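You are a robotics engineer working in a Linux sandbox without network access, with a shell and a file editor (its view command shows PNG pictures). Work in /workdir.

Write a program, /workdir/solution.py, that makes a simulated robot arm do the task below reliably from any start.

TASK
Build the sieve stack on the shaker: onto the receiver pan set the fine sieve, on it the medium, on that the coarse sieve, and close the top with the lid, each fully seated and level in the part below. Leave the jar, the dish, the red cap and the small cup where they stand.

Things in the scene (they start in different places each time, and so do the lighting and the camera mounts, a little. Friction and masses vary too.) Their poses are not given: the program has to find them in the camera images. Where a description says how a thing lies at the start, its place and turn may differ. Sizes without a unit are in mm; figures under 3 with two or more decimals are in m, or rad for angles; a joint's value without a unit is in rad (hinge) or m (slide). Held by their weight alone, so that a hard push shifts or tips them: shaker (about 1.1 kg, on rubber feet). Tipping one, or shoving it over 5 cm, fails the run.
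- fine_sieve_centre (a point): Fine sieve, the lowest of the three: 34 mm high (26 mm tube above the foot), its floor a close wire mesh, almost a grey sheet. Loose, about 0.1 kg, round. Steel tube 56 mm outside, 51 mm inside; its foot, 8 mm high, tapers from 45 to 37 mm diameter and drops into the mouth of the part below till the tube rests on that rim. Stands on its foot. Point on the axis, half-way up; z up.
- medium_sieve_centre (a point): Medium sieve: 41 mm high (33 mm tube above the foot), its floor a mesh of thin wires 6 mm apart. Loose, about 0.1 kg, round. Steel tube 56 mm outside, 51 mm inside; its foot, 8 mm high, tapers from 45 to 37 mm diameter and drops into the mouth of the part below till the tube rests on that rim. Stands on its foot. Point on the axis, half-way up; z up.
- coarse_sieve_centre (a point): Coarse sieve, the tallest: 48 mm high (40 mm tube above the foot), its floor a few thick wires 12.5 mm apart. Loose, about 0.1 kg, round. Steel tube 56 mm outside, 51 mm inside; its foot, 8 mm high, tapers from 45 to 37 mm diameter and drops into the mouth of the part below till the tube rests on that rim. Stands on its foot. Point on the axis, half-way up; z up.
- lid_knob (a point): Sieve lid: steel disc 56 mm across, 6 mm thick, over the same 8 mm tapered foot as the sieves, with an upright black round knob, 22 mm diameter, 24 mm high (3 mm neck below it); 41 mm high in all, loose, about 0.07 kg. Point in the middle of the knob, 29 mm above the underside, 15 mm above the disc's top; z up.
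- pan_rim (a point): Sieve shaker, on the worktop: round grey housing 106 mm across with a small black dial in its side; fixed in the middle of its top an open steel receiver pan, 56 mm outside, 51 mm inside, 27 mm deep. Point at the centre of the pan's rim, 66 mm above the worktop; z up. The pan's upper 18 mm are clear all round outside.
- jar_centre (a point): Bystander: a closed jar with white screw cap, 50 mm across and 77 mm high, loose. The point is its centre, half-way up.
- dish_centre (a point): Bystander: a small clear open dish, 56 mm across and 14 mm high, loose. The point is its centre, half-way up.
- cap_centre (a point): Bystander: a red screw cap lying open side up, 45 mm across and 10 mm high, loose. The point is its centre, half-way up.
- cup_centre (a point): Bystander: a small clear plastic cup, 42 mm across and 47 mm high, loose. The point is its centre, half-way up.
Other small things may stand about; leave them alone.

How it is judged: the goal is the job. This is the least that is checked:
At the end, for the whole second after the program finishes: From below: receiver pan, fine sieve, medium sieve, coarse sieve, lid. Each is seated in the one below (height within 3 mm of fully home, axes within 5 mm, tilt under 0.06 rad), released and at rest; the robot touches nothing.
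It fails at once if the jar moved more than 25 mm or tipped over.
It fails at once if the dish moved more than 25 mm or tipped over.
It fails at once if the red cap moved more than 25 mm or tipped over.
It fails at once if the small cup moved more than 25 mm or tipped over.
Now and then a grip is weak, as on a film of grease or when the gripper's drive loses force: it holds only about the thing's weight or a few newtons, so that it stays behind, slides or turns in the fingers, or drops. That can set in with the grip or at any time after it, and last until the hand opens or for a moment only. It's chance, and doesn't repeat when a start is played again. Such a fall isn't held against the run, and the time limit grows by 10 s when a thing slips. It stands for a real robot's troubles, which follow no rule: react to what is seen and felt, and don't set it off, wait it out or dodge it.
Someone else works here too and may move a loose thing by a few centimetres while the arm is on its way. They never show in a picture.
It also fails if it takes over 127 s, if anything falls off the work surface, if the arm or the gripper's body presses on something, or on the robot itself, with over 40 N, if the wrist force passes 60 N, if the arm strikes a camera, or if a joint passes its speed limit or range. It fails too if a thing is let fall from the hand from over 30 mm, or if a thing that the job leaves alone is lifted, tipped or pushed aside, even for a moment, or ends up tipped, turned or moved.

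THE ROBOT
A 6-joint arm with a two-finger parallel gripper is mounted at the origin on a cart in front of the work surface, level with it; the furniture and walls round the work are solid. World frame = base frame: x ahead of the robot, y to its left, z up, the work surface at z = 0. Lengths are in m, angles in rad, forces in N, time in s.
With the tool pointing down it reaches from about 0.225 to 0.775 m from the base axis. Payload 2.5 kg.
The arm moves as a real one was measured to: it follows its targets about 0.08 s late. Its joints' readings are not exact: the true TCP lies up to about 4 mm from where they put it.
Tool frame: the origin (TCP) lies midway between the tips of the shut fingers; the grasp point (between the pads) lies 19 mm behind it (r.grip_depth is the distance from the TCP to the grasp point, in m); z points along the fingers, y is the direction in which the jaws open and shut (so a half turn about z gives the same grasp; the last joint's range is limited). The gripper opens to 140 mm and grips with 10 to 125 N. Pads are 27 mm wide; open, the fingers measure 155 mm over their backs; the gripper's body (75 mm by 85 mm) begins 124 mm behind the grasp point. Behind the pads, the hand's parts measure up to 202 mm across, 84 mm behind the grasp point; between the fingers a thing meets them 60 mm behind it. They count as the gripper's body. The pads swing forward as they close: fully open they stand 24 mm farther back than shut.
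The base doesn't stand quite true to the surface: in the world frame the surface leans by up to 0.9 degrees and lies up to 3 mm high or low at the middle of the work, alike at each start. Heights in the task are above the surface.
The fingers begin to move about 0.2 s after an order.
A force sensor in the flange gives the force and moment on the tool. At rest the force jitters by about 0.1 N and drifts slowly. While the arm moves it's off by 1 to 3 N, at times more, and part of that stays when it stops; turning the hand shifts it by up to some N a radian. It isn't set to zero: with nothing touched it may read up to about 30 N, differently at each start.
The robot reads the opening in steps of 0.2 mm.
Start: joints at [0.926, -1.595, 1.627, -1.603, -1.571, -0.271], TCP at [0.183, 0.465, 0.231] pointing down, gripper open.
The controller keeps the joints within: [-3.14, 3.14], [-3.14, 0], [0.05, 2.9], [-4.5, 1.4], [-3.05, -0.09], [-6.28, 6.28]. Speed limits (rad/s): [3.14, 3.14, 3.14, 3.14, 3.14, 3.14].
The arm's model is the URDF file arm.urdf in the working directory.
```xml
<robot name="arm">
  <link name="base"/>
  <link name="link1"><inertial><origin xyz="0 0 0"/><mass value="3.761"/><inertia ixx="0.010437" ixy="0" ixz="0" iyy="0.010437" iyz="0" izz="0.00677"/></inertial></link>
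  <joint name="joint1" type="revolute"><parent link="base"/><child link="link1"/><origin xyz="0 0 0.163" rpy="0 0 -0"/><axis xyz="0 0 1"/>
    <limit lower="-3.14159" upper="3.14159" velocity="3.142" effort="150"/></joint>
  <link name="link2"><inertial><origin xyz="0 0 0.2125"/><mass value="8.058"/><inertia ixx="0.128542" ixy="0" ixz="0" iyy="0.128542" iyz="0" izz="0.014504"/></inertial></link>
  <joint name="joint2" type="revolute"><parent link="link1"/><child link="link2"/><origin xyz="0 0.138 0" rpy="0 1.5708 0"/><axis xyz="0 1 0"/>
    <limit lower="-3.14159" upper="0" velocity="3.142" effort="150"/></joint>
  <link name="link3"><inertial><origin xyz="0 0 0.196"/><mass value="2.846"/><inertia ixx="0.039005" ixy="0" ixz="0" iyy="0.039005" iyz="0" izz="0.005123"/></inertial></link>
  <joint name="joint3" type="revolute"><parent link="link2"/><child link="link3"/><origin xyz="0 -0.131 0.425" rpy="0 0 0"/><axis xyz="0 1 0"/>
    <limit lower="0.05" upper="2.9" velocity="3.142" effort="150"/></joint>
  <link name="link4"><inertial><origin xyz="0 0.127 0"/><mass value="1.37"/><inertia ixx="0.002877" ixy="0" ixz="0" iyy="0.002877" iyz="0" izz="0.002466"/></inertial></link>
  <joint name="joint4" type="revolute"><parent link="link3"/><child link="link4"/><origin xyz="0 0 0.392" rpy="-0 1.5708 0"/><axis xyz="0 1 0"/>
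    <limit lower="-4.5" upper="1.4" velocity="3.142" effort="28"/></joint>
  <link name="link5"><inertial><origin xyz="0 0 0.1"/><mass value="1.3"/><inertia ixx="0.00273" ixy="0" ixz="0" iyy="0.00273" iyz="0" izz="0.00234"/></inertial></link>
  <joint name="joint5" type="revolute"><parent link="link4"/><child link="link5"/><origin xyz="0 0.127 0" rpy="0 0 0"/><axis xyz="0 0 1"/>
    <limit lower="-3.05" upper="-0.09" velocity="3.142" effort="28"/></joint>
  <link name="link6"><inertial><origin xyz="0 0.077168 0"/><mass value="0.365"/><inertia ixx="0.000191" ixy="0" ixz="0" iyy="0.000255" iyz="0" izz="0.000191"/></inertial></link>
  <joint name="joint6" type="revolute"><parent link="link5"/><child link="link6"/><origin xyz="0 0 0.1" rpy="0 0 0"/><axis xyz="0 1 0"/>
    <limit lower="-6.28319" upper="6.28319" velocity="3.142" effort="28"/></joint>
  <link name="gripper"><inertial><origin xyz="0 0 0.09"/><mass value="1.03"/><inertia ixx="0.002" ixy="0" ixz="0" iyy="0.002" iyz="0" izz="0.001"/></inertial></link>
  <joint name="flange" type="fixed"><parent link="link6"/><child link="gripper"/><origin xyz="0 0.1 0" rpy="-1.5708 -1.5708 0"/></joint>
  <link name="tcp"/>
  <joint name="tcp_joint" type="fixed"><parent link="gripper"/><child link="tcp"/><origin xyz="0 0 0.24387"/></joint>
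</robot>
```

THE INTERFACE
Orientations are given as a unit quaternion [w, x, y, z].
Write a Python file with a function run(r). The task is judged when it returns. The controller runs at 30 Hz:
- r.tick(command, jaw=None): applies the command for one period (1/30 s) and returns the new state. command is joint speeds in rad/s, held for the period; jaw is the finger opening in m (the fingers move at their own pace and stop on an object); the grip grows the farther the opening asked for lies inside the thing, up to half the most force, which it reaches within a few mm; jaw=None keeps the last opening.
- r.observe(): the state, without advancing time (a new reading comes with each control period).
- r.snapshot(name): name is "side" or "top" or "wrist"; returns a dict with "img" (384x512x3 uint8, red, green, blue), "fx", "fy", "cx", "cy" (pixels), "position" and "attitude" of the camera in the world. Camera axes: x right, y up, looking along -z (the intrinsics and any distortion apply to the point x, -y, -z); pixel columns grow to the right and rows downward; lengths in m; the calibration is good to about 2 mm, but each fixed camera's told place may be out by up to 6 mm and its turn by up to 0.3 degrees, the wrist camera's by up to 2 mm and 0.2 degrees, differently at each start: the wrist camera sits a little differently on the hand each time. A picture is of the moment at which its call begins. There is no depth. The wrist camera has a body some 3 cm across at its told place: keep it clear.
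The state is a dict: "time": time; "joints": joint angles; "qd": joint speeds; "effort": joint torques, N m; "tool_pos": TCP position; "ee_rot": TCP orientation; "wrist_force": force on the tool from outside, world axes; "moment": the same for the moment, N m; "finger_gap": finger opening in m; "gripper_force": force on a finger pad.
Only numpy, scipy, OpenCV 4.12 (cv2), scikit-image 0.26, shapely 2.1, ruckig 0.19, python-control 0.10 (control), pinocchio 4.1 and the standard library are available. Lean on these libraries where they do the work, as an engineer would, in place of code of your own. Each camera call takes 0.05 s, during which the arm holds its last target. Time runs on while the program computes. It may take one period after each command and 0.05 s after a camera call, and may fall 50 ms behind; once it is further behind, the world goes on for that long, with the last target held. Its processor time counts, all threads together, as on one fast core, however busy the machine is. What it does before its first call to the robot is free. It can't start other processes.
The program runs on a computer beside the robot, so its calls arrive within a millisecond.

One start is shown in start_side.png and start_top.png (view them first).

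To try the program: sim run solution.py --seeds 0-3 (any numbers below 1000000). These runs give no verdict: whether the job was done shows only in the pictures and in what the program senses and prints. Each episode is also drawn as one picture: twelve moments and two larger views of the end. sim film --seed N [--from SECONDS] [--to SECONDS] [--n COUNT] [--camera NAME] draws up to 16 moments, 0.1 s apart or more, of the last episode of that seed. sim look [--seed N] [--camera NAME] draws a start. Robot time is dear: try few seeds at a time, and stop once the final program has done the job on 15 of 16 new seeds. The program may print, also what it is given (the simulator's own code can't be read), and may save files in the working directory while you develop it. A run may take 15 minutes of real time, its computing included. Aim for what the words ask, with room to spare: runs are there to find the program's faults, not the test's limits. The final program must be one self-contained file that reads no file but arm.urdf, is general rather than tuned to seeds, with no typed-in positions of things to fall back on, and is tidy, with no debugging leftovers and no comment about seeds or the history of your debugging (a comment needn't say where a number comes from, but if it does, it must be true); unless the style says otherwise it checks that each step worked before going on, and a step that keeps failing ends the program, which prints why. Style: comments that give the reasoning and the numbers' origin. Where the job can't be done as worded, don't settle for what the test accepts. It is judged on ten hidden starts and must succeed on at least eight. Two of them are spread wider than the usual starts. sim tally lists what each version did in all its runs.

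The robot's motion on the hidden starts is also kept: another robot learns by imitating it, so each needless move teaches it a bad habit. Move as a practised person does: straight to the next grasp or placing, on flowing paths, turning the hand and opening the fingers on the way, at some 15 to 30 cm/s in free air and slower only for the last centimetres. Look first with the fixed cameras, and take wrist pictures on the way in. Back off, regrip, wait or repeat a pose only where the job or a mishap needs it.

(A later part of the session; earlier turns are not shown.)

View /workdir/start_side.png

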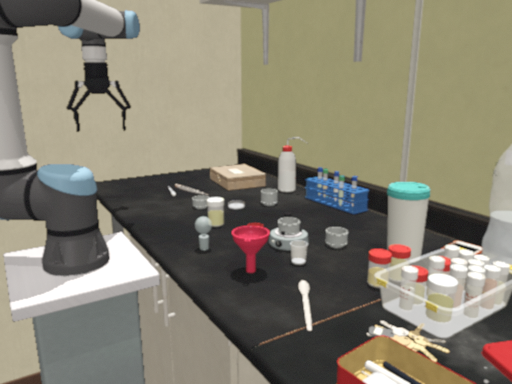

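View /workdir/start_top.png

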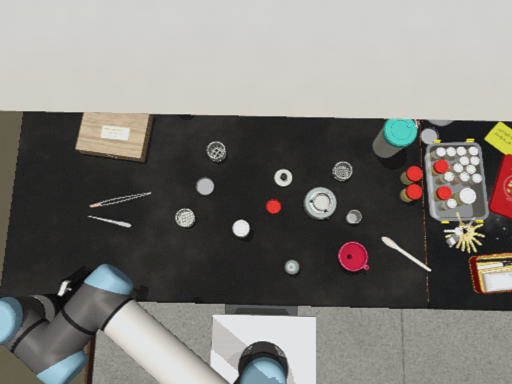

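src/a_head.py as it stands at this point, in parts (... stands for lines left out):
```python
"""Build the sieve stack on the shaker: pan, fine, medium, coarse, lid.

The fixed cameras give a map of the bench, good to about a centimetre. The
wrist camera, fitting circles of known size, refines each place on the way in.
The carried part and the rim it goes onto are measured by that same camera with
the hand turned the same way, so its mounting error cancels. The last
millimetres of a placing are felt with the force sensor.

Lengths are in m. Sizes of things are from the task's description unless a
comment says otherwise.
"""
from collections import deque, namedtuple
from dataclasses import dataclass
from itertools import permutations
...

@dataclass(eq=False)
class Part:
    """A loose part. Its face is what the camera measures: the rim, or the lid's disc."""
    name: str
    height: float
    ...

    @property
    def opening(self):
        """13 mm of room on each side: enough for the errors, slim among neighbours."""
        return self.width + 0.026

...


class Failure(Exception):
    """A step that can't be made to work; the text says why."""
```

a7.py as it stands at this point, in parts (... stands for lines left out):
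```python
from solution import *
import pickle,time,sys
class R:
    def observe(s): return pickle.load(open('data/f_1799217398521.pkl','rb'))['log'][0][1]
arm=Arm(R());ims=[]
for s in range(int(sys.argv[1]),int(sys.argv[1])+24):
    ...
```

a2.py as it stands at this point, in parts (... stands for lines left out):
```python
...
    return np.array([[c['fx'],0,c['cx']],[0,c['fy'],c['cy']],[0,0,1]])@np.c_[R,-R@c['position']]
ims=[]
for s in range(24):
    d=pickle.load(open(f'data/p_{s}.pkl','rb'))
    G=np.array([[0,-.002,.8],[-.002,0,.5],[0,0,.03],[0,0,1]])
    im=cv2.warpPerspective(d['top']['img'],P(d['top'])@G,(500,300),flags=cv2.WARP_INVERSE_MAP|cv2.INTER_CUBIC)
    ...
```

```bash
cd /workdir; cat > src/a_head.py <<'E'
"""Build the sieve stack on the shaker: pan, fine, medium, coarse, lid.

The fixed cameras give a map of the bench, good to about a centimetre. The
wrist camera, fitting circles of known size, refines each place on the way in.
The carried part and the rim it goes onto are measured by that same camera with
the hand turned the same way, so its mounting error cancels. The last
millimetres of a placing are felt with the force sensor. A part that slips is
searched for, stood up if it lies on its side, and picked again.

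Lengths are in m. Sizes of things and of the hand are from the task's
description unless a comment says otherwise.
"""
from collections import deque, namedtuple
from dataclasses import dataclass, field
from itertools import permutations

import cv2
import numpy as np
import pinocchio as pin
import ruckig
from scipy import ndimage
from scipy.optimize import least_squares
from scipy.spatial.distance import cdist
from scipy.spatial.transform import Rotation

cv2.setNumThreads(1)  # every thread's time counts against the control period

UP = np.array([0.0, 0.0, 1.0])
TUBE_R, FOOT, KNOB_R, PAN_RIM = 0.028, 0.008, 0.011, 0.066
DISH_TOP, JAR_TOP = 0.014, 0.077
HOUSING_TOP = 0.030  # the shaker's round top face, triangulated from wrist pictures

# Round edges: the radius as measured in wrist pictures (the rims show a rolled
# lip), and +1 if the picture gets brighter outwards across the edge, else -1.
RIM_EDGES = ((0.0251, 1), (0.0286, -1))
DISC_EDGES = ((0.0278, -1),)
HOUSING_EDGES = ((0.0487, -1),)


def worktop(point):
    """Height of the work surface under a point. Its lean is alike at each start;
    this plane was fitted to 31 wrist-camera sightings of the parts."""
    return -0.0036 + 0.003 * (point[0] - 0.5) - 0.0106 * point[1]


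@dataclass(eq=False)
class Part:
    """A loose part. Its face is what the camera measures: the rim, or the lid's disc."""
    name: str
    height: float
    face: float    # height of the face above the underside
    width: float   # where it is gripped
    tips: float    # TCP above the underside when gripped
    pitch: float   # wire spacing; 0 for the close mesh, None for the lid
    pos: np.ndarray = None  # centre of the face, when known
    axis: np.ndarray = field(default_factory=UP.copy)
    handled: bool = False   # if so, it is identified but may stand tilted or on something

    @property
    def is_lid(self):
        return self.pitch is None

    @property
    def edges(self):
        return DISC_EDGES if self.is_lid else RIM_EDGES

    @property
    def opening(self):
        """13 mm of room on each side: enough for the errors, slim among neighbours."""
        return self.width + 0.026

    @property
    def waist(self):
        """Height of the middle of the 56 mm wide band: the tube, or the disc."""
        return (FOOT + self.face) / 2

    @property
    def droop(self):
        """Lying on its side, the lid rests on disc and knob, its axis pointing this far down."""
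        return np.arctan2(TUBE_R - KNOB_R, self.height - self.face) if self.is_lid else 0.0


def make_parts():
    """In stacking order. The finger tips stay 4 to 7 mm above the rim or disc below them."""
    return [Part("fine sieve", 0.034, 0.034, 0.056, 0.012, 0.0),
            Part("medium sieve", 0.041, 0.041, 0.056, 0.013, 0.006),
            Part("coarse sieve", 0.048, 0.048, 0.056, 0.014, 0.0125),
            Part("lid", 0.041, 0.014, 0.022, 0.021, None)]


class Mishap(Exception):
    """This try at a part went wrong; the part is to be found and tried again."""


class Failure(Exception):
    """A step that can't be made to work; the text says why."""


# ------------------------------------------------------------------ geometry

def distance(a, b):
    """Distance seen from above."""
    return np.hypot(a[0] - b[0], a[1] - b[1])


def level(angle):
    """The level unit vector with this heading."""
    return np.array([np.cos(angle), np.sin(angle), 0.0])


def bearing(point):
    return np.arctan2(point[1], point[0])


def unit_circle(n):
    a = np.linspace(0, 2 * np.pi, n, endpoint=False)
    return np.c_[np.cos(a), np.sin(a), np.zeros(n)]


def radii(half, cell):
    """Distance from the centre of each cell of a square grid."""
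    return np.hypot(*np.mgrid[-half:half + 1, -half:half + 1]) * cell


def peaks(score, floor, apart):
    """Cells of the local maxima above floor, best first."""
    score = (score - floor).astype(np.float32)
    found = []
    while score.max() > 0:
        row, col = np.unravel_index(score.argmax(), score.shape)
        found.append(np.array([row, col]))
        cv2.circle(score, (int(col), int(row)), apart, 0, -1)
    return found


E
cat > src/b_vision.py <<'E'
class View:
    """One picture with its pinhole geometry."""

    def __init__(self, shot):
        self.rgb = shot["img"]
        self.grey = cv2.cvtColor(self.rgb, cv2.COLOR_RGB2GRAY).astype(np.float32)
        self.eye = np.asarray(shot["position"], float)
        axes = Rotation.from_quat(shot["attitude"], scalar_first=True).as_matrix()
        k = np.array([[shot["fx"], 0, shot["cx"]], [0, shot["fy"], shot["cy"]], [0, 0, 1]])
        self.matrix = k @ (axes * [1, -1, -1]).T

    def project(self, points):
        h = (points - self.eye) @ self.matrix.T
        return h[..., :2] / h[..., 2:]

    def sample(self, image, points):
        """A float image at a 2-D array of world points; NaN outside the frame."""
        uv = self.project(points).astype(np.float32)
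        return cv2.remap(image, uv, None, cv2.INTER_LINEAR, borderValue=np.nan)

    def plan(self, image, centre, half, cell):
        """The image laid onto the level plane through centre (rows x, columns y)."""
        corner = centre - [half * cell, half * cell, 0] - self.eye
        h = self.matrix @ np.c_[[0, cell, 0], [cell, 0, 0], corner]
        return cv2.warpPerspective(image, h, (2 * half + 1,) * 2,
                                   flags=cv2.WARP_INVERSE_MAP | cv2.INTER_LINEAR)

    def at_height(self, points, z):
        """The points slid along their lines of sight to height z."""
        rays = points - self.eye
        return self.eye + rays * (z - self.eye[2]) / rays[..., 2:]

    def hide(self, points):
        """Leave the outline of these points out of all later measurements."""
        mask = np.zeros(self.grey.shape, np.uint8)
        cv2.fillConvexPoly(mask, cv2.convexHull(self.project(points).round().astype(np.int32)), 1)
        self.grey[mask > 0] = np.nan


# -------------------------------------------------------------- wrist camera

# Centre and axis of fitted circles. Support is the share of their length along
# which an edge was really seen: about 0.7 for a rim, 0.4 if glare washes it out.
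Fit = namedtuple("Fit", "centre axis support")


def propose(view, edges, guess, reach):
    """Places at the guess's height, within reach of it, where the edges match."""
    cell = 0.001
    size = round(edges[-1][0] / cell) + 4
    half = round(reach / cell) + size
    flat = cv2.GaussianBlur(view.plan(view.grey, guess, half, cell), (0, 0), 0.7)
    grad = np.nan_to_num(np.gradient(flat))
    grad /= np.hypot(*grad) + 10  # count an edge's length, not its contrast
    r = radii(size, cell)
    outward = np.mgrid[-size:size + 1, -size:size + 1] * cell / np.maximum(r, cell)
    ring = sum(sign * np.exp(-0.5 * ((r - radius) / 0.0007) ** 2) for radius, sign in edges)
    ring /= np.abs(ring).sum()
    score = sum(cv2.filter2D(g, -1, ring * o) for g, o in zip(grad, outward))
    score[radii(half, cell) > reach] = 0
    found = peaks(score, 0.45 * score.max() + 0.02, 8)[:3 if reach < 0.1 else 8]
    return [guess + np.r_[(p - half) * cell, 0] for p in found]


def edge_points(view, centre, axis, radius, sign, spokes, band):
    """The strongest edge within band of the circle along each spoke, and which spokes have one."""
    step = 0.0002
    out = spokes - np.outer(spokes @ axis / axis[2], UP)
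    out /= np.linalg.norm(out, axis=1, keepdims=True)
    steps = np.arange(-band - 5 * step, band + 5 * step, step)
    profile = view.sample(view.grey, centre + out[:, None] * (radius[:, None] + steps)[..., None])
    change = sign[:, None] * ndimage.gaussian_filter1d(profile, 2.0, order=1, mode="nearest")[:, 4:-4]
    best = np.nan_to_num(change).argmax(axis=1)
    # 2 grey levels a step is well above the noise; hidden spokes give NaN and drop out.
    seen = (change.max(axis=1) > 2.0) & (best > 0) & (best < change.shape[1] - 1)
    a, b, c = (change[seen, best[seen] + k] for k in (-1, 0, 1))
    offset = steps[4 + best[seen]] + step * (a - c) / (2 * (a - 2 * b + c) - 1e-9)
    return centre + out[seen] * (radius[seen] + offset)[:, None], seen


def fit_edges(view, edges, guess, axis=UP, may_tilt=False):
    """Fit the edges' circles in space, starting within about 2 mm of the guess.

    The known radii give the distance from the camera to a millimetre or two.
    The unknowns are in mm: the shift, and the tilt as a rise over 30 mm.
    """
    radius, sign = np.repeat(edges, 72, axis=0).T
    spokes = np.tile(unit_circle(72), (len(edges), 1))

    def unpack(x):
        normal = axis / axis[2] + (np.r_[x[3:] / 30, 0] if may_tilt else 0)
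        return guess + x[:3] / 1000, normal / np.linalg.norm(normal)

    def misfit(x, rays, radius):
        centre, normal = unpack(x)
        hub = centre - view.eye
        hits = rays * (hub @ normal / (rays @ normal))[:, None]
        off = 1000 * (np.linalg.norm(hits - hub, axis=1) - radius)
        return np.r_[off, 0.03 * x[2:]]  # a slight pull to the guess steadies short arcs

    x = np.zeros(5 if may_tilt else 3)
    for band in (0.0025, 0.0025, 0.0013) if may_tilt else (0.0025, 0.0013):
        points, seen = edge_points(view, *unpack(x), radius, sign, spokes, band)
        if seen.sum() < 12:
            return Fit(guess, axis, 0.0)
        result = least_squares(misfit, x, args=(points - view.eye, radius[seen]), loss="cauchy",
                               f_scale=0.3, xtol=1e-3, ftol=1e-3, max_nfev=12)
        x = result.x
    return Fit(*unpack(x), np.sum(np.abs(result.fun[:seen.sum()]) < 0.5) / len(radius))


def sightings(view, edges, guess, reach, support=0.3, may_tilt=False):
    """Well-supported fits within reach of the guess, best first."""
    fits = [fit_edges(view, edges, p, may_tilt=may_tilt) for p in propose(view, edges, guess, reach)]
    return sorted((f for f in fits if f.support > support), key=lambda f: -f.support)


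def mesh_pitch(view, floor):
    """Wire spacing of the sieve floor centred at this point; 0 for a close mesh.

    A square mesh gives two spectral peaks at right angles. The logarithm makes
    their strength the same in light and in shadow. In wrist pictures the right
    mesh scored 0.08 or more and the close mesh under 0.01.
    """
    half, cell = 36, 0.0005
    window = np.cos(0.5 * np.pi * np.minimum(radii(half, 1 / half), 1))
    patch = np.log(np.nan_to_num(view.plan(view.grey, floor, half, cell)) + 20)
    patch = (patch - np.average(patch, weights=window)) * window / window.sum()
    spectrum = np.abs(np.fft.fft2(patch, (256, 256)))
    for pitch, least in ((0.0125, 0.06), (0.006, 0.035)):  # thick wires also excite the 6 mm peaks
        ring = unit_circle(120)[:60, :2].T * 256 * cell / pitch
        around = ndimage.map_coordinates(spectrum, ring, order=1, mode="grid-wrap")
        if np.minimum(around[:30], around[30:]).max() > least:
            return pitch
    return 0.0


def has_knob(view, disc):
    """Whether a dark knob stands on this bright disc. Its top may glare, its edge doesn't."""
    rings = np.array([0.004, 0.008, 0.010])[:, None, None] * unit_circle(24)
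    knob = np.nan_to_num(view.sample(view.grey, disc + 0.02 * UP + rings))
    plate = np.nan_to_num(view.sample(view.grey, disc + 0.024 * unit_circle(24)[None]))
    return np.percentile(knob, 25) < 0.7 * np.median(plate)


def fit_housing(view, guess, reach):
    """Centre of the shaker's top face, at the guess's height, or None.

    Its outline against the worktop is that of two circles, the top face and the
    slightly wider base. Half of it shows past a part held right above it.
    """
    circles = ((HOUSING_EDGES[0][0], 0.0), (0.0507, -0.027))  # matched to wrist pictures
    out, steps = unit_circle(120), np.arange(0.040, 0.066, 0.0002)

    def misfit(x, points):
        hubs = [guess + x / 1000 + rise * UP for _, rise in circles]
        off = [np.linalg.norm(view.at_height(points, hub[2]) - hub, axis=1) - radius
               for hub, (radius, _) in zip(hubs, circles)]
        return np.r_[1000 * np.minimum(*off), 0.15 * x[2]]

    best, most = None, 30  # a quarter of the spokes must agree
    for start in propose(view, HOUSING_EDGES, guess, reach):
        profile = view.sample(view.grey, start + out[:, None] * steps[:, None])
        dark = np.percentile(np.nan_to_num(profile[:, -1], nan=255), 40)
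        end = np.argmin(profile > 1.5 * dark + 15, axis=1)
        seen = (end > 0) & np.isfinite(profile[np.arange(len(end)), end])
        if seen.sum() <= most:
            continue
        points = (start + out * steps[end, None])[seen]
        x = 1000 * (start - guess)
        for scale in (1.5, 0.4):
            x = least_squares(misfit, x, args=(points,), loss="cauchy", f_scale=scale,
                              xtol=1e-3, ftol=1e-3, max_nfev=10).x
        agree = np.sum(np.abs(misfit(x, points)) < 0.8)
        if agree > most and abs(x[2]) < 15:
            best, most = view.at_height(guess + x / 1000, guess[2]), agree
    return best


def draw_lying(view, part, centre, heading, half, cell):
    """How the part looks in the plan view when it lies with its waist at centre."""
    axis = np.cos(part.droop) * level(heading) - np.sin(part.droop) * UP
    across = level(heading + np.pi / 2)
    ring = unit_circle(32)[:, :2] @ [across, np.cross(axis, across)]
    # Solids: two (radius, height) ends and a shade, on the scale of match_lying.
    solids = [((0.0185, 0), (0.0225, FOOT), 1.0), ((TUBE_R, FOOT), (TUBE_R, part.face), 1.0)]
    if part.is_lid:
        solids.append(((KNOB_R, part.face + 0.003), (KNOB_R, part.height), -0.6))
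    image = np.zeros((2 * half + 1,) * 2, np.float32)
    for *ends, shade in solids if (view.eye - centre) @ axis > 0 else solids[::-1]:
        points = np.vstack([centre + (h - part.waist) * axis + r * ring for r, h in ends])
        cells = (view.at_height(points, centre[2]) - centre)[:, 1::-1] / cell + half
        cv2.fillConvexPoly(image, cv2.convexHull((16 * cells).astype(np.int32)), shade, shift=4)
    return cv2.GaussianBlur(image, (0, 0), 0.7)


def match_lying(view, part, near, reach, taken):
    """Waist and heading (foot to top) of the part lying on its side, or None.
    taken(point) tells where something else is known to stand."""
    cell, size = 0.0015, 26
    dark = np.median(view.grey[:150])  # the upper part of the frame is mostly worktop
    shade = np.clip(np.log((view.grey + 10) / (dark + 10)) / 0.7, -0.6, 1.0)
    shade[np.ptp(view.rgb, axis=2) > 0.3 * view.rgb.max(axis=2) + 20] = 0  # coloured: not steel
    height = worktop(near) + TUBE_R * np.cos(part.droop) + 0.003 * np.sin(part.droop)

    def scan(centre, reach, headings):
        half = round(reach / cell)
        flat = view.plan(shade, centre, half + size, cell)
        scores = np.array([cv2.matchTemplate(flat, draw_lying(view, part, centre, h, size, cell),
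                                             cv2.TM_CCOEFF_NORMED) for h in headings])
        return [(scores[:, row, col].max(), centre + np.r_[row - half, col - half, 0] * cell,
                 headings[scores[:, row, col].argmax()])
                for row, col in peaks(scores.max(axis=0), 0.45, 20)]

    # Perspective changes the outline, so each rough match is redrawn where it is.
    rough = scan(np.r_[near[:2], height], reach, np.radians(np.arange(0, 360, 30)))
    fine = [m for _, spot, _ in rough if not taken(spot)
            for m in scan(spot, 0.012, np.radians(np.arange(0, 360, 5)))[:1]]
    score, *pose = max(fine, key=lambda m: m[0], default=(0.0,))
    print("   lying", [(round(float(m[0]), 2), m[1].round(3), round(np.degrees(m[2]))) for m in fine])
    return pose if score > 0.75 else None


E
cat > src/c_survey.py <<'E'
# ------------------------------------------------------------- fixed cameras

class Survey:
    """The top picture as a plan of the arm's reach, with the things that stand in it."""
    CELL, HALF = 0.002, 260
    CENTRE = np.array([0.5, 0.0, 0.03])  # mid-reach, at about the parts' height

    def __init__(self, top, arm_balls):
        self.top = top
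        self.rgb = top.plan(top.rgb, self.CENTRE, self.HALF, self.CELL)
        value = self.rgb.max(axis=2)
        grey = value - self.rgb.min(axis=2) < 0.25 * value
        # An opening wider than the shaker leaves the dark worktop with its
        # uneven lighting, and large bright things such as the shelf above it.
        ground = cv2.morphologyEx(cv2.blur(value, (3, 3)), cv2.MORPH_OPEN, np.ones((61, 61), np.uint8))
        hidden = cv2.dilate(((ground > 115) & grey).astype(np.uint8), np.ones((5, 5), np.uint8))
        for *centre, radius in arm_balls:
            self.paint(hidden, np.array(centre), radius, 1)
        self.hidden = hidden > 0
        self.things = ((cv2.subtract(value, ground) > 35) | (ground > 115)) & ~self.hidden
        self.steel = self.things & grey
        spots = self.point(np.moveaxis(np.indices(value.shape), 0, -1))
        reach = np.hypot(spots[..., 0], spots[..., 1])
        self.workspace = (spots[..., 0] > 0.2) & (reach > 0.25) & (reach < 0.79)

    def point(self, cells):
        xy = (np.asarray(cells) - self.HALF) * self.CELL
        return self.CENTRE + np.concatenate([xy, np.zeros_like(xy[..., :1])], axis=-1)

    def cell(self, points):
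        """Row and column at which the camera sees these points."""
        offsets = self.top.at_height(points, self.CENTRE[2]) - self.CENTRE
        return (offsets[..., :2] / self.CELL).round().astype(int) + self.HALF

    def on(self, mask, points):
        return mask[tuple(np.clip(self.cell(points), 0, 2 * self.HALF).T)] > 0

    def paint(self, mask, centre, radius, value):
        row, col = self.cell(centre)
        scale = (self.top.eye[2] - self.CENTRE[2]) / (self.top.eye[2] - centre[2])
        cv2.circle(mask, (int(col), int(row)), round(radius * scale / self.CELL), value, -1)

    def without(self, known):
        """Mask of the things other than the known ones, given as (centre, radius)."""
        mask = self.things.astype(np.uint8)
        for centre, radius in known:
            self.paint(mask, centre, radius, 0)
        return mask

    def cover(self, mask, inner, outer):
        """Share of the visible part of a ring round each cell that the mask covers."""
        r = radii(round(outer / self.CELL), self.CELL)
        ring = ((r >= inner) & (r <= outer)).astype(np.float32)
        filled, visible = (cv2.filter2D(m.astype(np.float32), -1, ring / ring.sum())
                           for m in (mask, ~self.hidden))
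        return filled / np.maximum(visible, 0.35)

    def discs(self, radius, floor):
        """Cells of grey discs of this radius on the dark worktop, best first."""
        score = (self.cover(self.steel, radius - 0.008, radius)
                 - 0.5 * self.cover(self.things, radius + 0.006, radius + 0.012))
        score = cv2.GaussianBlur(score, (0, 0), 1.0) * self.workspace
        return peaks(score, floor, round(1.8 * radius / self.CELL))

    def shaker(self):
        """Centre of the housing's top face, or None."""
        found = self.discs(HOUSING_EDGES[0][0], 0.7)
        return self.top.at_height(self.point(found[0]), HOUSING_TOP) if found else None

    def parts(self, shaker):
        """The lid's place (or None), and the sieves' places with the brightness
        and the blotchiness of their floors."""
        grey = np.pad(self.rgb.mean(axis=2, dtype=np.float32), 15)
        detail = np.abs(grey - cv2.GaussianBlur(grey, (0, 0), 1.5))
        visible, r = np.pad(~self.hidden, 15), radii(15, self.CELL)
        lids, sieves = [], []
        for row, col in self.discs(TUBE_R, 0.72):
            spot, box = self.point((row, col)), np.s_[row:row + 31, col:col + 31]
            floor, outer = visible[box] & (r < 0.017), visible[box] & (abs(r - 0.022) < 0.003)
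            if distance(spot, shaker) < 0.06 or floor.sum() < 30:
                continue
            white = np.percentile(grey[box][floor | outer], 90)
            shade = grey[box] / white
            if np.mean(shade[floor] < 0.45) > 0.25 and np.median(shade[outer]) > 0.88:
                lids.append(spot)  # a dark knob on a bright plate
            elif np.median(detail[box][floor]) > 0.015 * white:  # the dish and the jar's cap are plain
                sieves.append((spot, shade[floor].mean(), shade[floor].std()))
        return lids[0] if lids else None, sieves[:3]

    def height_of(self, edge, side, solid):
        """A height that the thing with this outline doesn't exceed.

        It reaches as high as the side camera sees something other than worktop
        along the top camera's lines of sight to it. Things behind it make it seem
        taller, so the sizes of the red cap, the jar and the dish limit that.
        """
        middle, levels = edge.mean(axis=0), np.arange(0.02, 0.21, 0.01)
        rays = np.array([self.top.at_height(0.5 * (edge + middle), z) for z in levels])
        empty = np.nan_to_num(side.sample(solid, rays), nan=1).mean(axis=1) < 0.1
        height = levels[np.argmax(empty) if empty.any() else -1]
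        width, length = sorted(cv2.minAreaRect(edge[:, :2].astype(np.float32))[1])
        red, green, _ = self.rgb[tuple(self.cell(middle))].astype(int)
        if length < 0.056 and red > 2 * green:
            return 0.012
        if 0.048 < width < 0.066:
            return min(height, JAR_TOP + 0.005)
        return min(height, 2.2 * width)  # the slimmest thing seen on the bench is about 2:1

    def columns(self, mask, side):
        """Obstacles: points (x, y, height) round the tops of the things in the mask."""
        solid = cv2.dilate((side.rgb.max(axis=2) > 80).astype(np.float32), np.ones((3, 3), np.uint8))
        points = [np.zeros((0, 3))]
        for outline in cv2.findContours(mask, cv2.RETR_EXTERNAL, cv2.CHAIN_APPROX_NONE)[0]:
            edge = self.point(outline[::3, 0, ::-1])
            if cv2.contourArea(outline) < 25 or edge[:, 0].max() < 0.2:  # a speck; the cart
                continue
            height = self.height_of(edge, side, solid)
            # An upright thing's outline is its top smeared towards the camera. Take
            # the smear off, and set the top both at the height found and at the one
            # that the smear itself implies.
            away = level(bearing(edge.mean(axis=0) - self.top.eye))
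            lean = max(distance(edge.mean(axis=0), self.top.eye) / self.top.eye[2], 0.01)
            smear = np.clip(np.ptp(edge @ away) - np.ptp(edge @ np.cross(UP, away)), 0, lean * height)
            inner = edge + smear * away
            crown = np.vstack([edge[self.on(mask, edge - smear * away)], inner[self.on(mask, inner)]])
            points += [self.top.at_height(crown, z) + (height - z) * UP for z in (smear / lean, height)]
        points = np.vstack(points)
        return points[np.unique((points / 0.005).round(), axis=0, return_index=True)[1]]

    def newcomers(self, known, earlier):
        """Middles of part-sized grey things that are neither known nor in the earlier mask."""
        mask = self.without(known) & self.steel & self.workspace
        mask[cv2.dilate(earlier, np.ones((5, 5), np.uint8)) > 0] = 0
        _, _, stats, middles = cv2.connectedComponentsWithStats(
            cv2.morphologyEx(mask, cv2.MORPH_OPEN, np.ones((4, 4), np.uint8)))
        area = stats[:, cv2.CC_STAT_AREA] * self.CELL ** 2
        return list(self.point(middles[(area > 3e-4) & (area < 5e-3), ::-1]))

    def blind_spots(self):
        """Points, a wrist picture's width apart, where the camera can't see the workspace."""
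        depth = cv2.distanceTransform((self.hidden & self.workspace).astype(np.uint8), cv2.DIST_L2, 3)
        return [self.point(p) for p in peaks(depth * self.CELL, 0.012, round(0.2 / self.CELL))]


def name_sieves(sieves, found):
    """Match sieves to what the top camera found. At its 3 mm a pixel the meshes
    blur: the coarse floor looks blotchy and the fine one bright (typical
    values from top pictures). The wrist camera has the last word."""
    typical = {0.0: (0.87, 0.09), 0.006: (0.76, 0.12), 0.0125: (0.70, 0.21)}

    def mismatch(order):
        return sum((typical[s.pitch][0] - bright) ** 2 + 4 * (typical[s.pitch][1] - blotchy) ** 2
                   for s, (_, bright, blotchy) in zip(order, found))

    return zip(min(permutations(sieves, len(found)), key=mismatch), (f[0] for f in found))


E
cat > src/d_arm.py <<'E'
# -------------------------------------------------------------------- motion

PERIOD = 1 / 30
# Crossing and lifting overlap, which gives about 0.3 m/s. At the feeling speed
# the arm's lag presses a part in by a millimetre, which takes about 10 N.
CROSS_SPEED, LIFT_SPEED, NEAR_SPEED, FEEL_SPEED = 0.26, 0.18, 0.11, 0.014
TAIL = 6  # periods before a stroke's end at which the next one begins
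MARGIN = 0.015  # room kept in passing; the map is good to about 0.01


def attitude(pose):
    """A pose is (x, y, z, yaw, pitch). Yaw is the heading of the camera's side of
    the hand; pitch leans the hand to that side, 0 pointing straight down."""
    return Rotation.from_euler("ZY", pose[..., 3:]).as_matrix() * [1, -1, -1]


def stroke(change, speed=CROSS_SPEED):
    """Jerk-limited straight move from rest to rest: the displacement at each period."""
    change = np.r_[change, np.zeros(5 - len(change))]
    length = max(np.linalg.norm(change[:3]),
                 0.18 * abs(change[3]),   # the hand turns at up to 1.4 rad/s
                 0.35 * abs(change[4]))   # leaning swings the wrist, 0.35 behind the TCP
    if length < 1e-5:
        return change[None]
    ask, path = ruckig.InputParameter(1), ruckig.Trajectory(1)
    ask.target_position, ask.max_velocity = [length], [speed]
    ask.max_acceleration, ask.max_jerk = [0.9], [6.0]
    ruckig.Ruckig(1).calculate(ask, path)
    times = np.minimum(np.arange(1, int(path.duration / PERIOD) + 2) * PERIOD, path.duration)
    return np.outer([path.at_time(t)[0][0] / length for t in times], change)


def delayed(path, start, n):
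    """The stroke's displacement over n periods if it begins at period start."""
    return np.vstack([0 * path[:1], path])[np.clip(np.arange(n) - start + 1, 0, len(path))]


class Arm:
    """Plays a plan of poses. Strokes are added on top of what is still to be
    played, so corners round off and corrections merge into the motion."""

    def __init__(self, r):
        self.model = pin.buildModelFromUrdf("arm.urdf")
        self.data = self.model.createData()
        self.tcp = self.model.getFrameId("tcp")
        self.r, self.state, self.jaw = r, r.observe(), None
        self.q = np.array(self.state["joints"])
        self.pose = np.r_[self.tip, bearing(self.turn[:, 0]), 0]
        self.plan = np.zeros((0, 5))
        self.forces = deque([self.state["wrist_force"][2]], maxlen=8)

    @property
    def goal(self):
        return (self.plan[-1] if len(self.plan) else self.pose).copy()

    @property
    def tip(self):
        return np.array(self.state["tool_pos"])

    @property
    def turn(self):
        return Rotation.from_quat(self.state["ee_rot"], scalar_first=True).as_matrix()

    @property
    def gap(self):
        return self.state["finger_gap"]

    def solve(self, q, pose):
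        """Joint angles for the pose by Newton steps from nearby ones, and the error left."""
        q, want = q.copy(), attitude(pose)
        for _ in range(4):
            jac = pin.computeFrameJacobian(self.model, self.data, q, self.tcp, pin.LOCAL_WORLD_ALIGNED)
            pin.framesForwardKinematics(self.model, self.data, q)
            at = self.data.oMf[self.tcp]
            error = np.r_[pose[:3] - at.translation, pin.log3(want @ at.rotation.T)]
            q += jac.T @ np.linalg.solve(jac @ jac.T + 1e-4 * np.eye(6), error)
        return q, np.linalg.norm(error)

    def balls(self, q):
        """Spheres (x, y, z, radius) that cover the arm from the shoulder to the finger tips."""
        pin.framesForwardKinematics(self.model, self.data, q)
        chain = [self.data.oMi[i].translation for i in range(2, 7)] + [self.data.oMf[self.tcp].translation]
        chain.insert(1, self.data.oMi[2].act(0.425 * UP))  # the upper arm's far end, from the URDF
        centres = np.vstack([np.linspace(a, b, 8) for a, b in zip(chain, chain[1:])])
        return np.c_[centres, np.full(len(centres), 0.075)]

    def can_reach(self, pose, points):
        """Whether the arm gets to a leaning pose well inside its joint ranges, with
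        the wrist clear of its own base and of the obstacles."""
        q = self.q
        for between in np.linspace(self.pose, pose, 16):
            q, error = self.solve(q, between)
            wrist = self.data.oMi[5].translation
            if error > 1e-3 or distance(wrist, (0, 0)) < 0.25 or not (
                    0.4 < q[2] < 2.6 and -4.2 < q[3] < 1.1 and -2.75 < q[4] < -0.4):
                return False
        links = self.balls(q)[:-8]  # the hand has a finer model of its own
        return room(links[None], points)[0] > 0

    def add(self, path, start=0):
        start = max(start, 0)
        n = max(len(self.plan), start + len(path))
        self.plan = np.vstack([self.plan, np.tile(self.goal, (n - len(self.plan), 1))]) + delayed(path, start, n)

    def step(self):
        if len(self.plan):
            self.pose, self.plan = self.plan[0], self.plan[1:]
        speeds = (self.solve(self.q, self.pose)[0] - self.q) / PERIOD
        speeds /= max(1.0, np.abs(speeds).max() / 2.5)  # the limit is 3.14 rad/s
        self.q = self.q + speeds * PERIOD
        self.state = self.r.tick(speeds, self.jaw)
        self.forces.append(self.state["wrist_force"][2])

    def play(self, leave=0, stop=lambda: False):
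        """Play until only `leave` periods of the plan remain. True if stop() ended it."""
        while len(self.plan) > leave:
            self.step()
            if stop():
                return True
        return False

    def wait(self, seconds, stop=lambda: False):
        """Go on for at most this long. True if stop() ended it."""
        for _ in range(round(seconds / PERIOD)):
            self.step()
            if stop():
                return True
        return False

    def yield_to_contact(self):
        """Drop the plan and take the target back to where the lagging arm is."""
        self.plan = np.r_[self.tip, self.pose[3:]][None]

    def brake(self):
        """Fade the planned motion out over a third of a second."""
        steps = np.diff(np.vstack([self.pose, self.plan[:10]]), axis=0)
        fade = np.cos(np.arange(1, len(steps) + 1) * np.pi / 22) ** 2
        self.plan = self.pose + np.cumsum(steps * fade[:, None], axis=0)

    def pushed_up(self, newtons):
        """A test for an upward force beyond the present reading (the sensor has no zero)."""
        zero = np.mean(self.forces)
        return lambda: self.forces[-1] - zero > newtons

    def look(self, camera="wrist"):
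        self.state = self.r.observe()  # the picture is of this moment
        return View(self.r.snapshot(camera))


# ------------------------------------------------------------ keeping clear

def hand_balls(opening, load=None):
    """Spheres (x, y, z, radius) in the tool frame: pads, finger links, body, camera
    and a load whose underside is this far beyond the TCP."""
    y = opening / 2
    finger = [(x, y + 0.004, z, 0.007) for x in (-0.008, 0.008) for z in (-0.007, -0.035)]
    finger += [(0, y + 0.016, -0.068, 0.022), (0, y + 0.014, -0.103, 0.024)]
    rest = [(0, 0, -0.165, 0.048), (0, 0, -0.225, 0.048), (0.066, -0.009, -0.224, 0.025)]
    if load is not None:
        rest.append((0, 0, load - 0.022, 0.031))
    return np.vstack([finger, np.multiply(finger, [1, -1, 1, 1]), rest])


def posed(balls, poses):
    """The hand's spheres in the world, for each pose."""
    centres = poses[:, None, :3] + np.einsum("nij,kj->nki", attitude(poses), balls[:, :3])
    return np.dstack([centres, np.tile(balls[:, 3], (len(poses), 1))])


def spacing(spheres, points):
    """Level distances (pose, sphere, column) to the nearby columns, and those columns' heights."""
    flat = spheres[..., :2].reshape(-1, 2)
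    near = points[((points[:, :2] > flat.min(axis=0) - 0.08) & (points[:, :2] < flat.max(axis=0) + 0.08)).all(axis=1)]
    return cdist(flat, near[:, :2]).reshape(*spheres.shape[:2], len(near)), near[:, 2]


def room(spheres, points):
    """For each pose, the least room between its spheres and the columns."""
    apart, tops = spacing(spheres, points)
    above = np.maximum(spheres[..., 2, None] - tops, 0)
    return (np.sqrt(apart ** 2 + above ** 2) - spheres[..., 3, None]).min(axis=(1, 2), initial=1.0)


def safe_height(poses, balls, points):
    """For each pose, the lowest TCP height at which the hand keeps the margin."""
    spheres = posed(balls, poses)
    apart, tops = spacing(spheres, points)
    pose, ball, column = np.nonzero(apart < balls[:, 3, None] + MARGIN)
    over = np.sqrt((balls[ball, 3] + MARGIN) ** 2 - apart[pose, ball, column] ** 2)
    need = np.zeros(len(poses))
    np.maximum.at(need, pose, tops[column] + over + poses[pose, 2] - spheres[pose, ball, 2])
    return need


def best_yaw(spot, opening, points, wish):
    """The yaw nearest the wished one that leaves the hand room at this spot.
    The camera's side stays within 2 rad of facing away from the base."""
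    yaws = wish + np.radians(np.arange(-180, 181, 7.5))
    yaws = yaws[np.abs(yaws - bearing(spot)) < 2.0]
    poses = np.c_[np.tile(spot, (len(yaws), 1)), yaws, 0 * yaws]
    free = np.minimum(room(posed(hand_balls(opening), poses), points), 0.025)  # more is of no use
    return yaws[np.argmax(free - 0.005 * np.abs(yaws - wish))]


def plan_arch(arm, goal, balls, points, floor=0.0):
    """Add one arch from the arm's goal to this one: rise, cross and sink overlap as
    far as the obstacles allow. The crossing stays above the height floor."""
    start = arm.goal
    cross = stroke((goal - start) * [1, 1, 0, 1, 1])
    need = np.maximum(safe_height(start + cross, balls, points), floor)
    for end in (0, cross[-1]):  # straight above either end the hand has its place among the things
        need[np.abs(cross - end).max(axis=1) < 0.002] = 0
    # Cresting a little above the goal rounds the corner into the final descent.
    rounding = np.clip(0.3 * (distance(start, goal) - 0.05), 0, 0.02)
    crest = max(need.max() + 0.002, start[2], goal[2] + rounding)
    rise, sink = (stroke(dz * UP, LIFT_SPEED) for dz in (crest - start[2], goal[2] - crest))
    n = len(rise) + len(cross) + len(sink) + 4
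    height = start[2] + delayed(rise, 0, n)[:, 2]
    t_cross = next(t for t in range(n) if (height[t:t + len(cross)] >= need).all())
    during = slice(t_cross, t_cross + len(cross))
    t_sink = next(t for t in range(max(during.stop - len(sink) + 3, 0), n)
                  if ((height + delayed(sink, t, n)[:, 2])[during] >= need).all())
    now = max(len(arm.plan) - TAIL, 0)
    for path, t in ((rise, 0), (cross, t_cross), (sink, t_sink)):
        if np.abs(path[-1]).max() > 1e-5:
            arm.add(path, now + t)


E
cat > src/e_job.py <<'E'
# ------------------------------------------------------------------- the job

WIDE = 0.090  # opening for looking about and for a part on its side
LEAN = np.pi / 4  # gripped at this lean and set down at the opposite one, a part turns 90 degrees


def column(centre, radius, top):
    return np.r_[centre[:2], top] + radius * unit_circle(24)


class Job:
    def __init__(self, r):
        self.arm = arm = Arm(r)
        self.loose = make_parts()  # those not yet on the stack, the next one first
        top, side = arm.look("top"), arm.look("side")
        self.survey = survey = Survey(top, arm.balls(arm.q))
        self.shaker = survey.shaker()  # centre of the housing's top face
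        if self.shaker is None:
            raise Failure("the shaker isn't in the top picture")
        self.shaker[2] += worktop(self.shaker)
        self.seat = self.shaker + (PAN_RIM - HOUSING_TOP) * UP  # centre of the topmost rim
        self.shaker_measured = False
        self.height_errors = []  # of this start's joint readings, as the wrist camera shows them
        lid, sieves = survey.parts(self.shaker)
        for part, spot in [*name_sieves(self.loose[:3], sieves), (self.loose[3], lid)]:
            if spot is not None:  # an outline's middle lies at about the waist's height
                part.pos = np.r_[top.at_height(spot, part.waist)[:2], worktop(spot) + part.face]
        self.clutter_mask = survey.without(self.known())
        self.clutter = survey.columns(self.clutter_mask, side)
        # The finger tips come lowest at the first seat; one yaw then serves for all four.
        self.stack_yaw = best_yaw(self.seat + 0.004 * UP, self.loose[0].opening,
                                  self.obstacles(stack=False), bearing(self.shaker))

    def say(self, text):
        print(f"{self.arm.state['time']:5.1f} s  {text}")

    def others(self, but):
        return [p for p in self.loose if p is not but and p.pos is not None]

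    def known(self, but=None):
        """(centre, radius) of discs that cover the shaker and the parts in a top picture."""
        return ([(self.shaker, 0.060), (self.seat, 0.038)]
                + [(p.pos - (p.face - p.waist) * UP, 0.038) for p in self.others(but)])

    def obstacles(self, but=None, stack=True):
        points = [self.clutter, column(self.shaker, 0.053, self.shaker[2] + 0.012)]
        points += [column(self.seat, TUBE_R, self.seat[2])] if stack else []
        points += [column(p.pos, TUBE_R, p.pos[2] - p.face + p.height) for p in self.others(but)]
        return np.vstack(points)

    def seated_face(self, part):
        return self.seat + (part.face - FOOT) * UP

    # ---- fingers

    def grip(self, width):
        """Finish the planned descent and close on something this wide."""
        arm = self.arm
        # The order goes out a little early, as the fingers start 0.2 s after it.
        if arm.play(leave=4, stop=arm.pushed_up(8)):
            arm.yield_to_contact()
            raise Mishap("the fingers came down on something")
        arm.jaw = width - 0.012  # far enough inside to show in the gap if the part goes
        firm = arm.wait(0.6, stop=lambda: arm.state["gripper_force"] > 15)
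        # Under load the gap reads 2 to 4 mm less than the width.
        if not firm or abs(arm.gap - width + 0.002) > 0.006:
            raise Mishap("no firm grip")

    def empty(self):
        return self.arm.gap < self.arm.jaw + 0.004

    def carry(self, goal, load, part):
        """Take the held part along an arch until the hand is about to arrive."""
        arm = self.arm
        plan_arch(arm, goal, hand_balls(arm.gap, load), self.obstacles(but=part), arm.goal[2] + 0.015)
        if arm.play(leave=TAIL, stop=self.empty):
            raise Mishap("slipped out of the fingers")

    def feel_down(self, height):
        """Lower the held part, which should touch with the TCP at this height.
        Returns how much higher it touched, or None if nothing was felt: a weak
        grip lets the part slide up the pads instead."""
        arm = self.arm
        arm.add(stroke((height + 0.005 - arm.goal[2]) * UP, 0.07))
        arm.add(stroke(-0.012 * UP, FEEL_SPEED), len(arm.plan) - TAIL)
        touched = arm.pushed_up(5)  # in motion the reading is off by up to 3 N
        stopped = arm.play(stop=lambda: touched() or self.empty())
        if self.empty():
            raise Mishap("slipped out of the fingers")
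        if not stopped:
            return None
        arm.yield_to_contact()
        return arm.tip[2] - height

    def release(self, opening):
        self.arm.jaw = opening
        if not self.arm.wait(1.0, stop=lambda: self.arm.gap > opening - 0.003):
            raise Mishap("the fingers didn't open")

    # ---- picking

    def candidates(self, view, part, guess, reach):
        """Fits that could be the part: no other part, the stack, the dish or the jar's cap."""
        for fit in sightings(view, part.edges, guess, reach, may_tilt=part.handled):
            lookalike = any(self.survey.on(self.clutter_mask, view.at_height(fit.centre, z))
                            for z in (DISH_TOP, JAR_TOP))
            known = [self.seat] + [p.pos for p in self.others(part)]
            if (abs(fit.centre[2] - guess[2]) > 0.012 or fit.axis[2] < 0.85
                    or min(np.linalg.norm(fit.centre - k) for k in known) < 0.015):
                continue
            # A plain disc has only the outer of a rim's two edges, so half the support.
            if has_knob(view, fit.centre) if part.is_lid else not lookalike or fit.support > 0.55:
                yield fit

    def take_sighting(self, part, fit):
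        tilted = fit.axis[2] < np.cos(0.1)  # less than this is within the fit's noise
        part.pos, part.axis = fit.centre, fit.axis if tilted else UP

    def sight(self, part):
        """Refine the part's place with a wrist picture. Returns False if what stands
        there proves to be another sieve, with which it then changes places."""
        view = self.arm.look()
        fit = next(self.candidates(view, part, part.pos, 0.06), None)
        if fit is None:
            raise Mishap("not where it was last seen")
        print("   sight", part.name, np.round(fit.centre * 1000, 1), np.round((fit.centre - part.pos) * 1000, 1), round(fit.support, 2), fit.axis.round(2))
        if not part.handled and not part.is_lid:
            pitch = mesh_pitch(view, np.r_[fit.centre[:2], worktop(fit.centre) + FOOT])
            for other in self.loose[1:]:
                if other.pitch == pitch:
                    part.pos, other.pos = other.pos, fit.centre
                    if part.pos is None:
                        raise Mishap(f"that one is the {other.name}")
                    part.pos = np.r_[part.pos[:2], worktop(part.pos) + part.face]
                    return False
        self.take_sighting(part, fit)
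        return True

    def grasp_pose(self, part, yaw):
        """The pads straighten a tilt towards them; the hand leans to match the rest."""
        pitch = np.arctan2(part.axis @ level(yaw), part.axis[2])
        return np.r_[part.pos + (part.tips - part.face) * part.axis, yaw, pitch]

    def pick(self, part):
        arm, wish = self.arm, self.stack_yaw
        hover = np.r_[0, 0, part.height - part.tips + 0.02, 0, 0]  # tips 20 mm above its top
        for _ in range(4):  # again only if it has been moved or mistaken
            points = self.obstacles(but=part)
            yaw = best_yaw(self.grasp_pose(part, wish)[:3], part.opening, points, wish)
            goal = self.grasp_pose(part, yaw) + hover
            plan_arch(arm, goal, hand_balls(max(part.opening, arm.jaw or 0)), points, min(goal[2], 0.06))
            arm.play(leave=20, stop=lambda: distance(arm.tip, self.seat) > 0.07)
            arm.jaw = part.opening
            arm.play(leave=TAIL)  # a picture holds the arm up least when it is slowing anyway
            if self.sight(part):
                wish = yaw
                shift = self.grasp_pose(part, yaw) - arm.goal
                if np.hypot(*shift[:2]) < 0.012:  # then the descent can take up the rest
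                    break
        else:
            raise Mishap("can't get above it")
        if not part.handled:
            self.height_errors.append(part.pos[2] - part.face - worktop(part.pos))
        part.handled = True
        arm.add(stroke(shift * [1, 1, 0, 1, 1], NEAR_SPEED))
        arm.add(stroke(shift[2] * UP, NEAR_SPEED))
        self.grip(part.width)

    # ---- placing

    def sight_load(self, view, part, held):
        """The face's centre in the tool frame, and its tilt about the jaws' axis.
        A weak grip may have let the part slide down or turn since it was at held."""
        arm = self.arm
        expected, best = arm.tip + arm.turn @ held, Fit(None, None, 0.2)
        for slide in (0.0, 0.008, 0.016):
            for fit in sightings(view, part.edges, expected - slide * UP, 0.012, best.support + 0.05)[:1]:
                best = fit
            if best.support > 0.45:
                break
        if best.centre is None:
            return held, 0.0
        turned = fit_edges(view, part.edges, best.centre, may_tilt=True)
        tilt = np.arctan2(turned.axis @ level(arm.pose[3]), turned.axis[2])
        print("   held", np.round(held * 1000, 1), np.round(arm.turn.T @ (best.centre - arm.tip) * 1000, 1), round(best.support, 2), round(turned.support, 2), round(tilt, 2))
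        if abs(tilt) > 0.12 and turned.support > best.support + 0.08:
            return arm.turn.T @ (turned.centre - arm.tip), tilt
        centre = best.centre
        if abs(centre[2] - expected[2]) < 0.004:  # within the noise: it hasn't slid
            centre = view.at_height(centre, expected[2])
        return arm.turn.T @ (centre - arm.tip), 0.0

    def sight_shaker(self, view, part, face):
        """Put the seat right from the housing's outline, which shows past the held part."""
        ring = (TUBE_R + 0.004) * unit_circle(16)
        view.hide(np.vstack([face + ring, face - (part.face - FOOT + 0.004) * UP + ring]))
        found = fit_housing(view, self.shaker, 0.04)
        print("   shaker", found is not None and np.round((found - self.shaker) * 1000, 1))
        if found is None:
            return
        shift = found - self.shaker
        if not self.shaker_measured:
            # The top camera's error is much the same for everything it has seen.
            self.clutter = self.clutter + shift
            for other in self.others(part):
                other.pos = other.pos + shift
            shift[2] = np.clip(np.mean(self.height_errors or [0]), -0.004, 0.004)
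        elif np.linalg.norm(shift) < 0.003:  # not shoved: the rim, seen close up, is the better measure
            return
        self.shaker, self.seat, self.shaker_measured = self.shaker + shift, self.seat + shift, True

    def place(self, part):
        """Carry the held part to the stack and seat it. Returns the centre of its face."""
        arm = self.arm
        held = attitude(arm.goal).T @ (part.pos - arm.goal[:3]) * [1, 0, 1]  # the jaws centre it
        hover = (FOOT + 0.015) * UP  # the foot 15 mm above the rim
        self.carry(np.r_[self.seat + (part.tips - FOOT) * UP + hover, self.stack_yaw, 0], part.tips, part)
        for last in (False, True):
            view = arm.look()
            held, tilt = self.sight_load(view, part, held)
            self.sight_shaker(view, part, arm.tip + arm.turn @ held)
            felt = None
            if self.shaker_measured:
                home = arm.goal - [0, 0, 0, 0, tilt]
                home[:3] = self.seated_face(part) - attitude(home) @ held
                sideways = stroke((home - arm.goal) * [1, 1, 0, 1, 1], NEAR_SPEED)
                arm.add(sideways)
                arm.play(leave=12)  # a long correction must be done before the foot gets to the rim
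                felt = self.feel_down(home[2])
                print("   contact", felt and round(felt * 1000, 1))
                if felt is None or felt < 0.004 or last:  # a foot on the rim stops 8 mm high
                    break
            elif last:
                raise Failure("the wrist camera can't make out the shaker")
            arm.add(stroke(0.025 * UP, NEAR_SPEED))
            arm.play(leave=2)
        self.release(part.opening)
        face, view = self.seated_face(part), arm.look()
        if felt is None or felt >= 0.004:
            raise Mishap("not felt to go home")
        for fit in sightings(view, part.edges, face, 0.012, support=0.2)[:1]:
            print("   seated", np.round((fit.centre - face) * 1000, 1), np.round((view.at_height(fit.centre, face[2]) - face) * 1000, 1), round(fit.support, 2))
            seen = view.at_height(fit.centre, face[2])
            if distance(seen, face) < 0.004:  # the foot has 3 mm of play
                return seen
        raise Mishap("not seen in its seat")

    # ---- after a mishap

    def is_seated(self, part):
        """A part with its foot caught on the rim is 4 mm high and tilts by 0.17 rad."""
        face = self.seated_face(part)
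        return distance(part.pos, face) < 0.004 and abs(part.pos[2] - face[2]) < 0.003 and part.axis[2] == 1

    def move_above(self, spot, part):
        """Go to where the wrist camera has the spot in full view, ahead of the fingers."""
        arm, points = self.arm, self.obstacles(but=part)
        if distance(spot, self.seat) < 0.08:  # it may sit on the stack
            points = np.vstack([points, column(self.seat, TUBE_R, self.seat[2] + 0.056)])
        yaw = np.clip(arm.goal[3], bearing(spot) - 1.0, bearing(spot) + 1.0)
        goal = np.r_[spot[:2] - 0.07 * level(yaw)[:2], 0.12, yaw, 0]
        goal[:2] *= np.clip(distance(goal, (0, 0)), 0.3, 0.72) / distance(goal, (0, 0))
        goal[2] = max(goal[2], safe_height(goal[None], hand_balls(WIDE), points)[0])
        plan_arch(arm, goal, hand_balls(WIDE), points, floor=0.09)
        arm.play(stop=lambda: arm.tip[2] > 0.09)
        arm.jaw = WIDE
        arm.play()
        arm.wait(0.1)

    def inspect(self, part, spot):
        """Look for the part round the spot; one on its side is stood up. True if found upright."""
        self.move_above(spot, part)
        view = self.arm.look()
        # It may stand on the worktop, on the cap or in the dish, in another sieve or on the stack.
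        guesses = [(np.r_[spot[:2], worktop(spot) + part.face + lift], 0.13) for lift in (0, 0.015, 0.032)]
        guesses += [(self.seated_face(part) + 0.003 * UP, 0.025)] if distance(spot, self.seat) < 0.15 else []
        fits = [f for guess, reach in guesses for f in self.candidates(view, part, guess, reach)
                if distance(f.centre, self.seat) > 0.04 or f.centre[2] > self.seated_face(part)[2] - 0.008]
        print("   inspect", spot.round(3), [(f.centre.round(3), f.axis.round(2), round(f.support, 2)) for f in fits])
        best = max(fits, key=lambda f: f.support, default=None)
        if best is not None and best.support > (0.55 if part.is_lid else 0.38):
            self.take_sighting(part, best)
            return True

        def taken(point):
            return (self.survey.on(self.clutter_mask, point)
                    or any(distance(point, centre) < radius for centre, radius in self.known(but=part)))

        lying = match_lying(view, part, spot, 0.11, taken)
        if lying is not None:
            self.say(f"{part.name} lies on its side")
            return self.inspect(part, self.turn_over(part, *lying))
        return False

    def find(self, part, near):
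        """Search where it should be, then where the top camera shows something new
        or can't see. The arm hides much, so the top camera looks from two arm poses."""
        if near is not None and self.inspect(part, near):
            return
        arm = self.arm
        for second in (False, True):
            if second:
                side = -1 if bearing(arm.tip) > 0.3 else 1
                self.move_above(0.42 * level(bearing(arm.tip) + 0.8 * side), part)
            now = Survey(arm.look("top"), arm.balls(arm.q))
            leads = now.newcomers(self.known(but=part), self.clutter_mask)
            leads.sort(key=lambda p: distance(p, arm.tip))
            if second or near is None:
                leads += self.survey.blind_spots()
            if any(self.inspect(part, lead) for lead in leads):
                return
        raise Failure(f"can't find the {part.name} in a position to pick it up")

    def turn_over(self, part, waist, heading):
        """Grip a lying part across its 56 mm with the hand leaning towards its top,
        and set it down leaning the other way. If there is no room to lean, carry it
        as it lies to where there is. Returns where it was put."""
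        arm, points, balls = self.arm, self.obstacles(but=part), hand_balls(WIDE)

        def pose(centre, yaw, pitch):  # the waist 8 mm inside the tips keeps them off the worktop
            grasp = np.r_[centre, yaw, pitch]
            grasp[:3] += 0.008 * attitude(grasp)[:, 2]
            return grasp

        def fits(grasp, least):
            return room(posed(balls, grasp[None]), points)[0] > least and arm.can_reach(grasp, points)

        # Of the two yaws along its axis, take the one facing away from the base.
        side = 1 if level(heading) @ waist > 0 else -1
        yaw = bearing(side * level(heading))
        leaning = fits(pose(waist, yaw, side * LEAN), 0.008)
        grasp = pose(waist, yaw, side * LEAN * leaning)
        if not leaning and not fits(grasp, -0.002):
            raise Failure(f"no room for the fingers round the lying {part.name}")
        # Turned by 90 degrees, the lid still tilts by its droop; it falls upright from there.
        standing = part.waist * np.cos(part.droop) + 0.0185 * np.sin(part.droop)
        rest = standing if leaning else waist[2] - worktop(waist)
        pitches = [-side * LEAN] if leaning else [0, LEAN, -LEAN]
        spots = waist + np.c_[np.mgrid[-7:8, -7:8].reshape(2, -1).T * 0.03, np.zeros(225)]
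        spots = spots[(cdist(spots[:, :2], points[:, :2]).min(axis=1) > 0.055)
                      & (np.abs(np.hypot(*spots[:, :2].T) - 0.52) < 0.18) & (spots[:, 0] > 0.3)]
        options = sorted(((np.r_[s[:2], worktop(s) + rest], bearing(s) + turn) for s in spots
                          for turn in np.radians(np.arange(-90, 91, 30))),
                         key=lambda o: distance(o[0], waist) + 0.06 * abs(o[1] - yaw))
        spot, down_yaw = next((o for o in options if all(fits(pose(*o, p), MARGIN) for p in pitches)), (None, None))
        if spot is None:
            raise Failure(f"no free place to stand the {part.name} up")
        print("   turn", leaning, grasp.round(3), spot.round(3), round(down_yaw, 2))
        plan_arch(arm, grasp + [0, 0, 0.06, 0, 0], balls, points)
        arm.play(leave=TAIL)
        arm.add(stroke(-0.06 * UP, NEAR_SPEED))
        self.grip(2 * TUBE_R)
        down = pose(spot, down_yaw, pitches[0])
        self.carry(down + [0, 0, 0.025, 0, 0], 0.025, part)
        self.feel_down(down[2])
        self.release(WIDE)
        return spot

    def recover(self, part):
        """Stop, make sure that the hand is empty, and find the part again."""
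        arm = self.arm
        # A part that left the hand flies on about as far as the arm takes to brake.
        arm.brake()
        near, last_seen = arm.goal[:3], part.pos
        stayed_behind = (last_seen is not None and arm.jaw < part.width
                         and np.linalg.norm(arm.tip - self.grasp_pose(part, 0)[:3]) < 0.05)
        arm.jaw = max(arm.jaw, part.opening if arm.jaw < part.width else WIDE)
        if stayed_behind:  # within the reach of the picture that picking takes anyway
            arm.add(stroke(max(last_seen[2] + 0.04 - arm.goal[2], 0) * UP, LIFT_SPEED))
        else:
            part.pos = None
            self.find(part, near)

    # ---- the whole

    def add_to_stack(self, part):
        """Returns the centre of the seated part's face."""
        trouble = None
        for _ in range(6):
            try:
                if trouble:
                    self.recover(part)
                elif part.pos is None:
                    self.find(part, None)
                if self.is_seated(part):  # it fell or slid into place
                    return np.r_[part.pos[:2], self.seated_face(part)[2]]
                self.pick(part)
                return self.place(part)
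            except Mishap as why:
                trouble = why
                self.say(f"{part.name}: {why}")
        raise Failure(f"the {part.name} keeps failing: {trouble}")

    def run(self):
        arm = self.arm
        while self.loose:
            part = self.loose[0]
            self.seat = self.add_to_stack(part)
            self.loose.remove(part)
            self.say(f"{part.name} seated")
        clear = self.seat[2] - part.face + part.height + 0.03
        arm.add(stroke(max(clear - arm.goal[2], 0) * UP, LIFT_SPEED))
        arm.play()
        arm.wait(0.15)  # the arm follows 0.08 s late


def run(r):
    try:
        Job(r).run()
    except Failure as why:
        print("Stopped:", why)
E
sh build.sh
cat > a11.py <<'E'
from solution import *
import pickle,time,io,contextlib
class R:
    def __init__(s,d):s.d=d
    def observe(s): return pickle.load(open('data/f_1799217398521.pkl','rb'))['log'][0][1]
    def snapshot(s,n): return s.d[n]
P=make_parts();ims=[]
for s,k,pi in ((11,2,2),(11,3,2),(12,1,1),(12,2,2),(12,3,1),(14,1,1),(14,2,1),(14,3,1),(14,3,3),(13,3,3),(10,3,3),(13,3,1)):
    j=Job(R(pickle.load(open(f'data/p_{s}.pkl','rb'))));_,st,w=pickle.load(open(f'data/d_{s}.pkl','rb'))[k];v=View(w);t=time.process_time()
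    m=match_lying(v,P[pi],st['tool_pos']+.07*level(bearing(j.shaker)),.2,lambda p:j.survey.on(j.clutter_mask,p) or distance(p,j.shaker)<.06);print(s,k,time.process_time()-t)
    im=w['img'].copy()
    if m is not None:
        a,b=v.project(np.array([m[0],m[0]+.05*level(m[1])])).astype(int);cv2.arrowedLine(im,a,b,(0,255,0),1)
    ims.append(im)
cv2.imwrite('m.png',np.vstack([np.hstack(ims[i:i+4]) for i in range(0,12,4)])[...,::-1])
for s in range(24):
    t=time.process_time();j=Job(R(pickle.load(open(f'data/p_{s}.pkl','rb'))));print(s,sum(p.pos is not None for p in j.loose),len(j.clutter),round(j.stack_yaw-bearing(j.shaker),2),round(time.process_time()-t,2),np.round(j.survey.blind_spots(),2)[...,:2].tolist())
E
python a11.py
```

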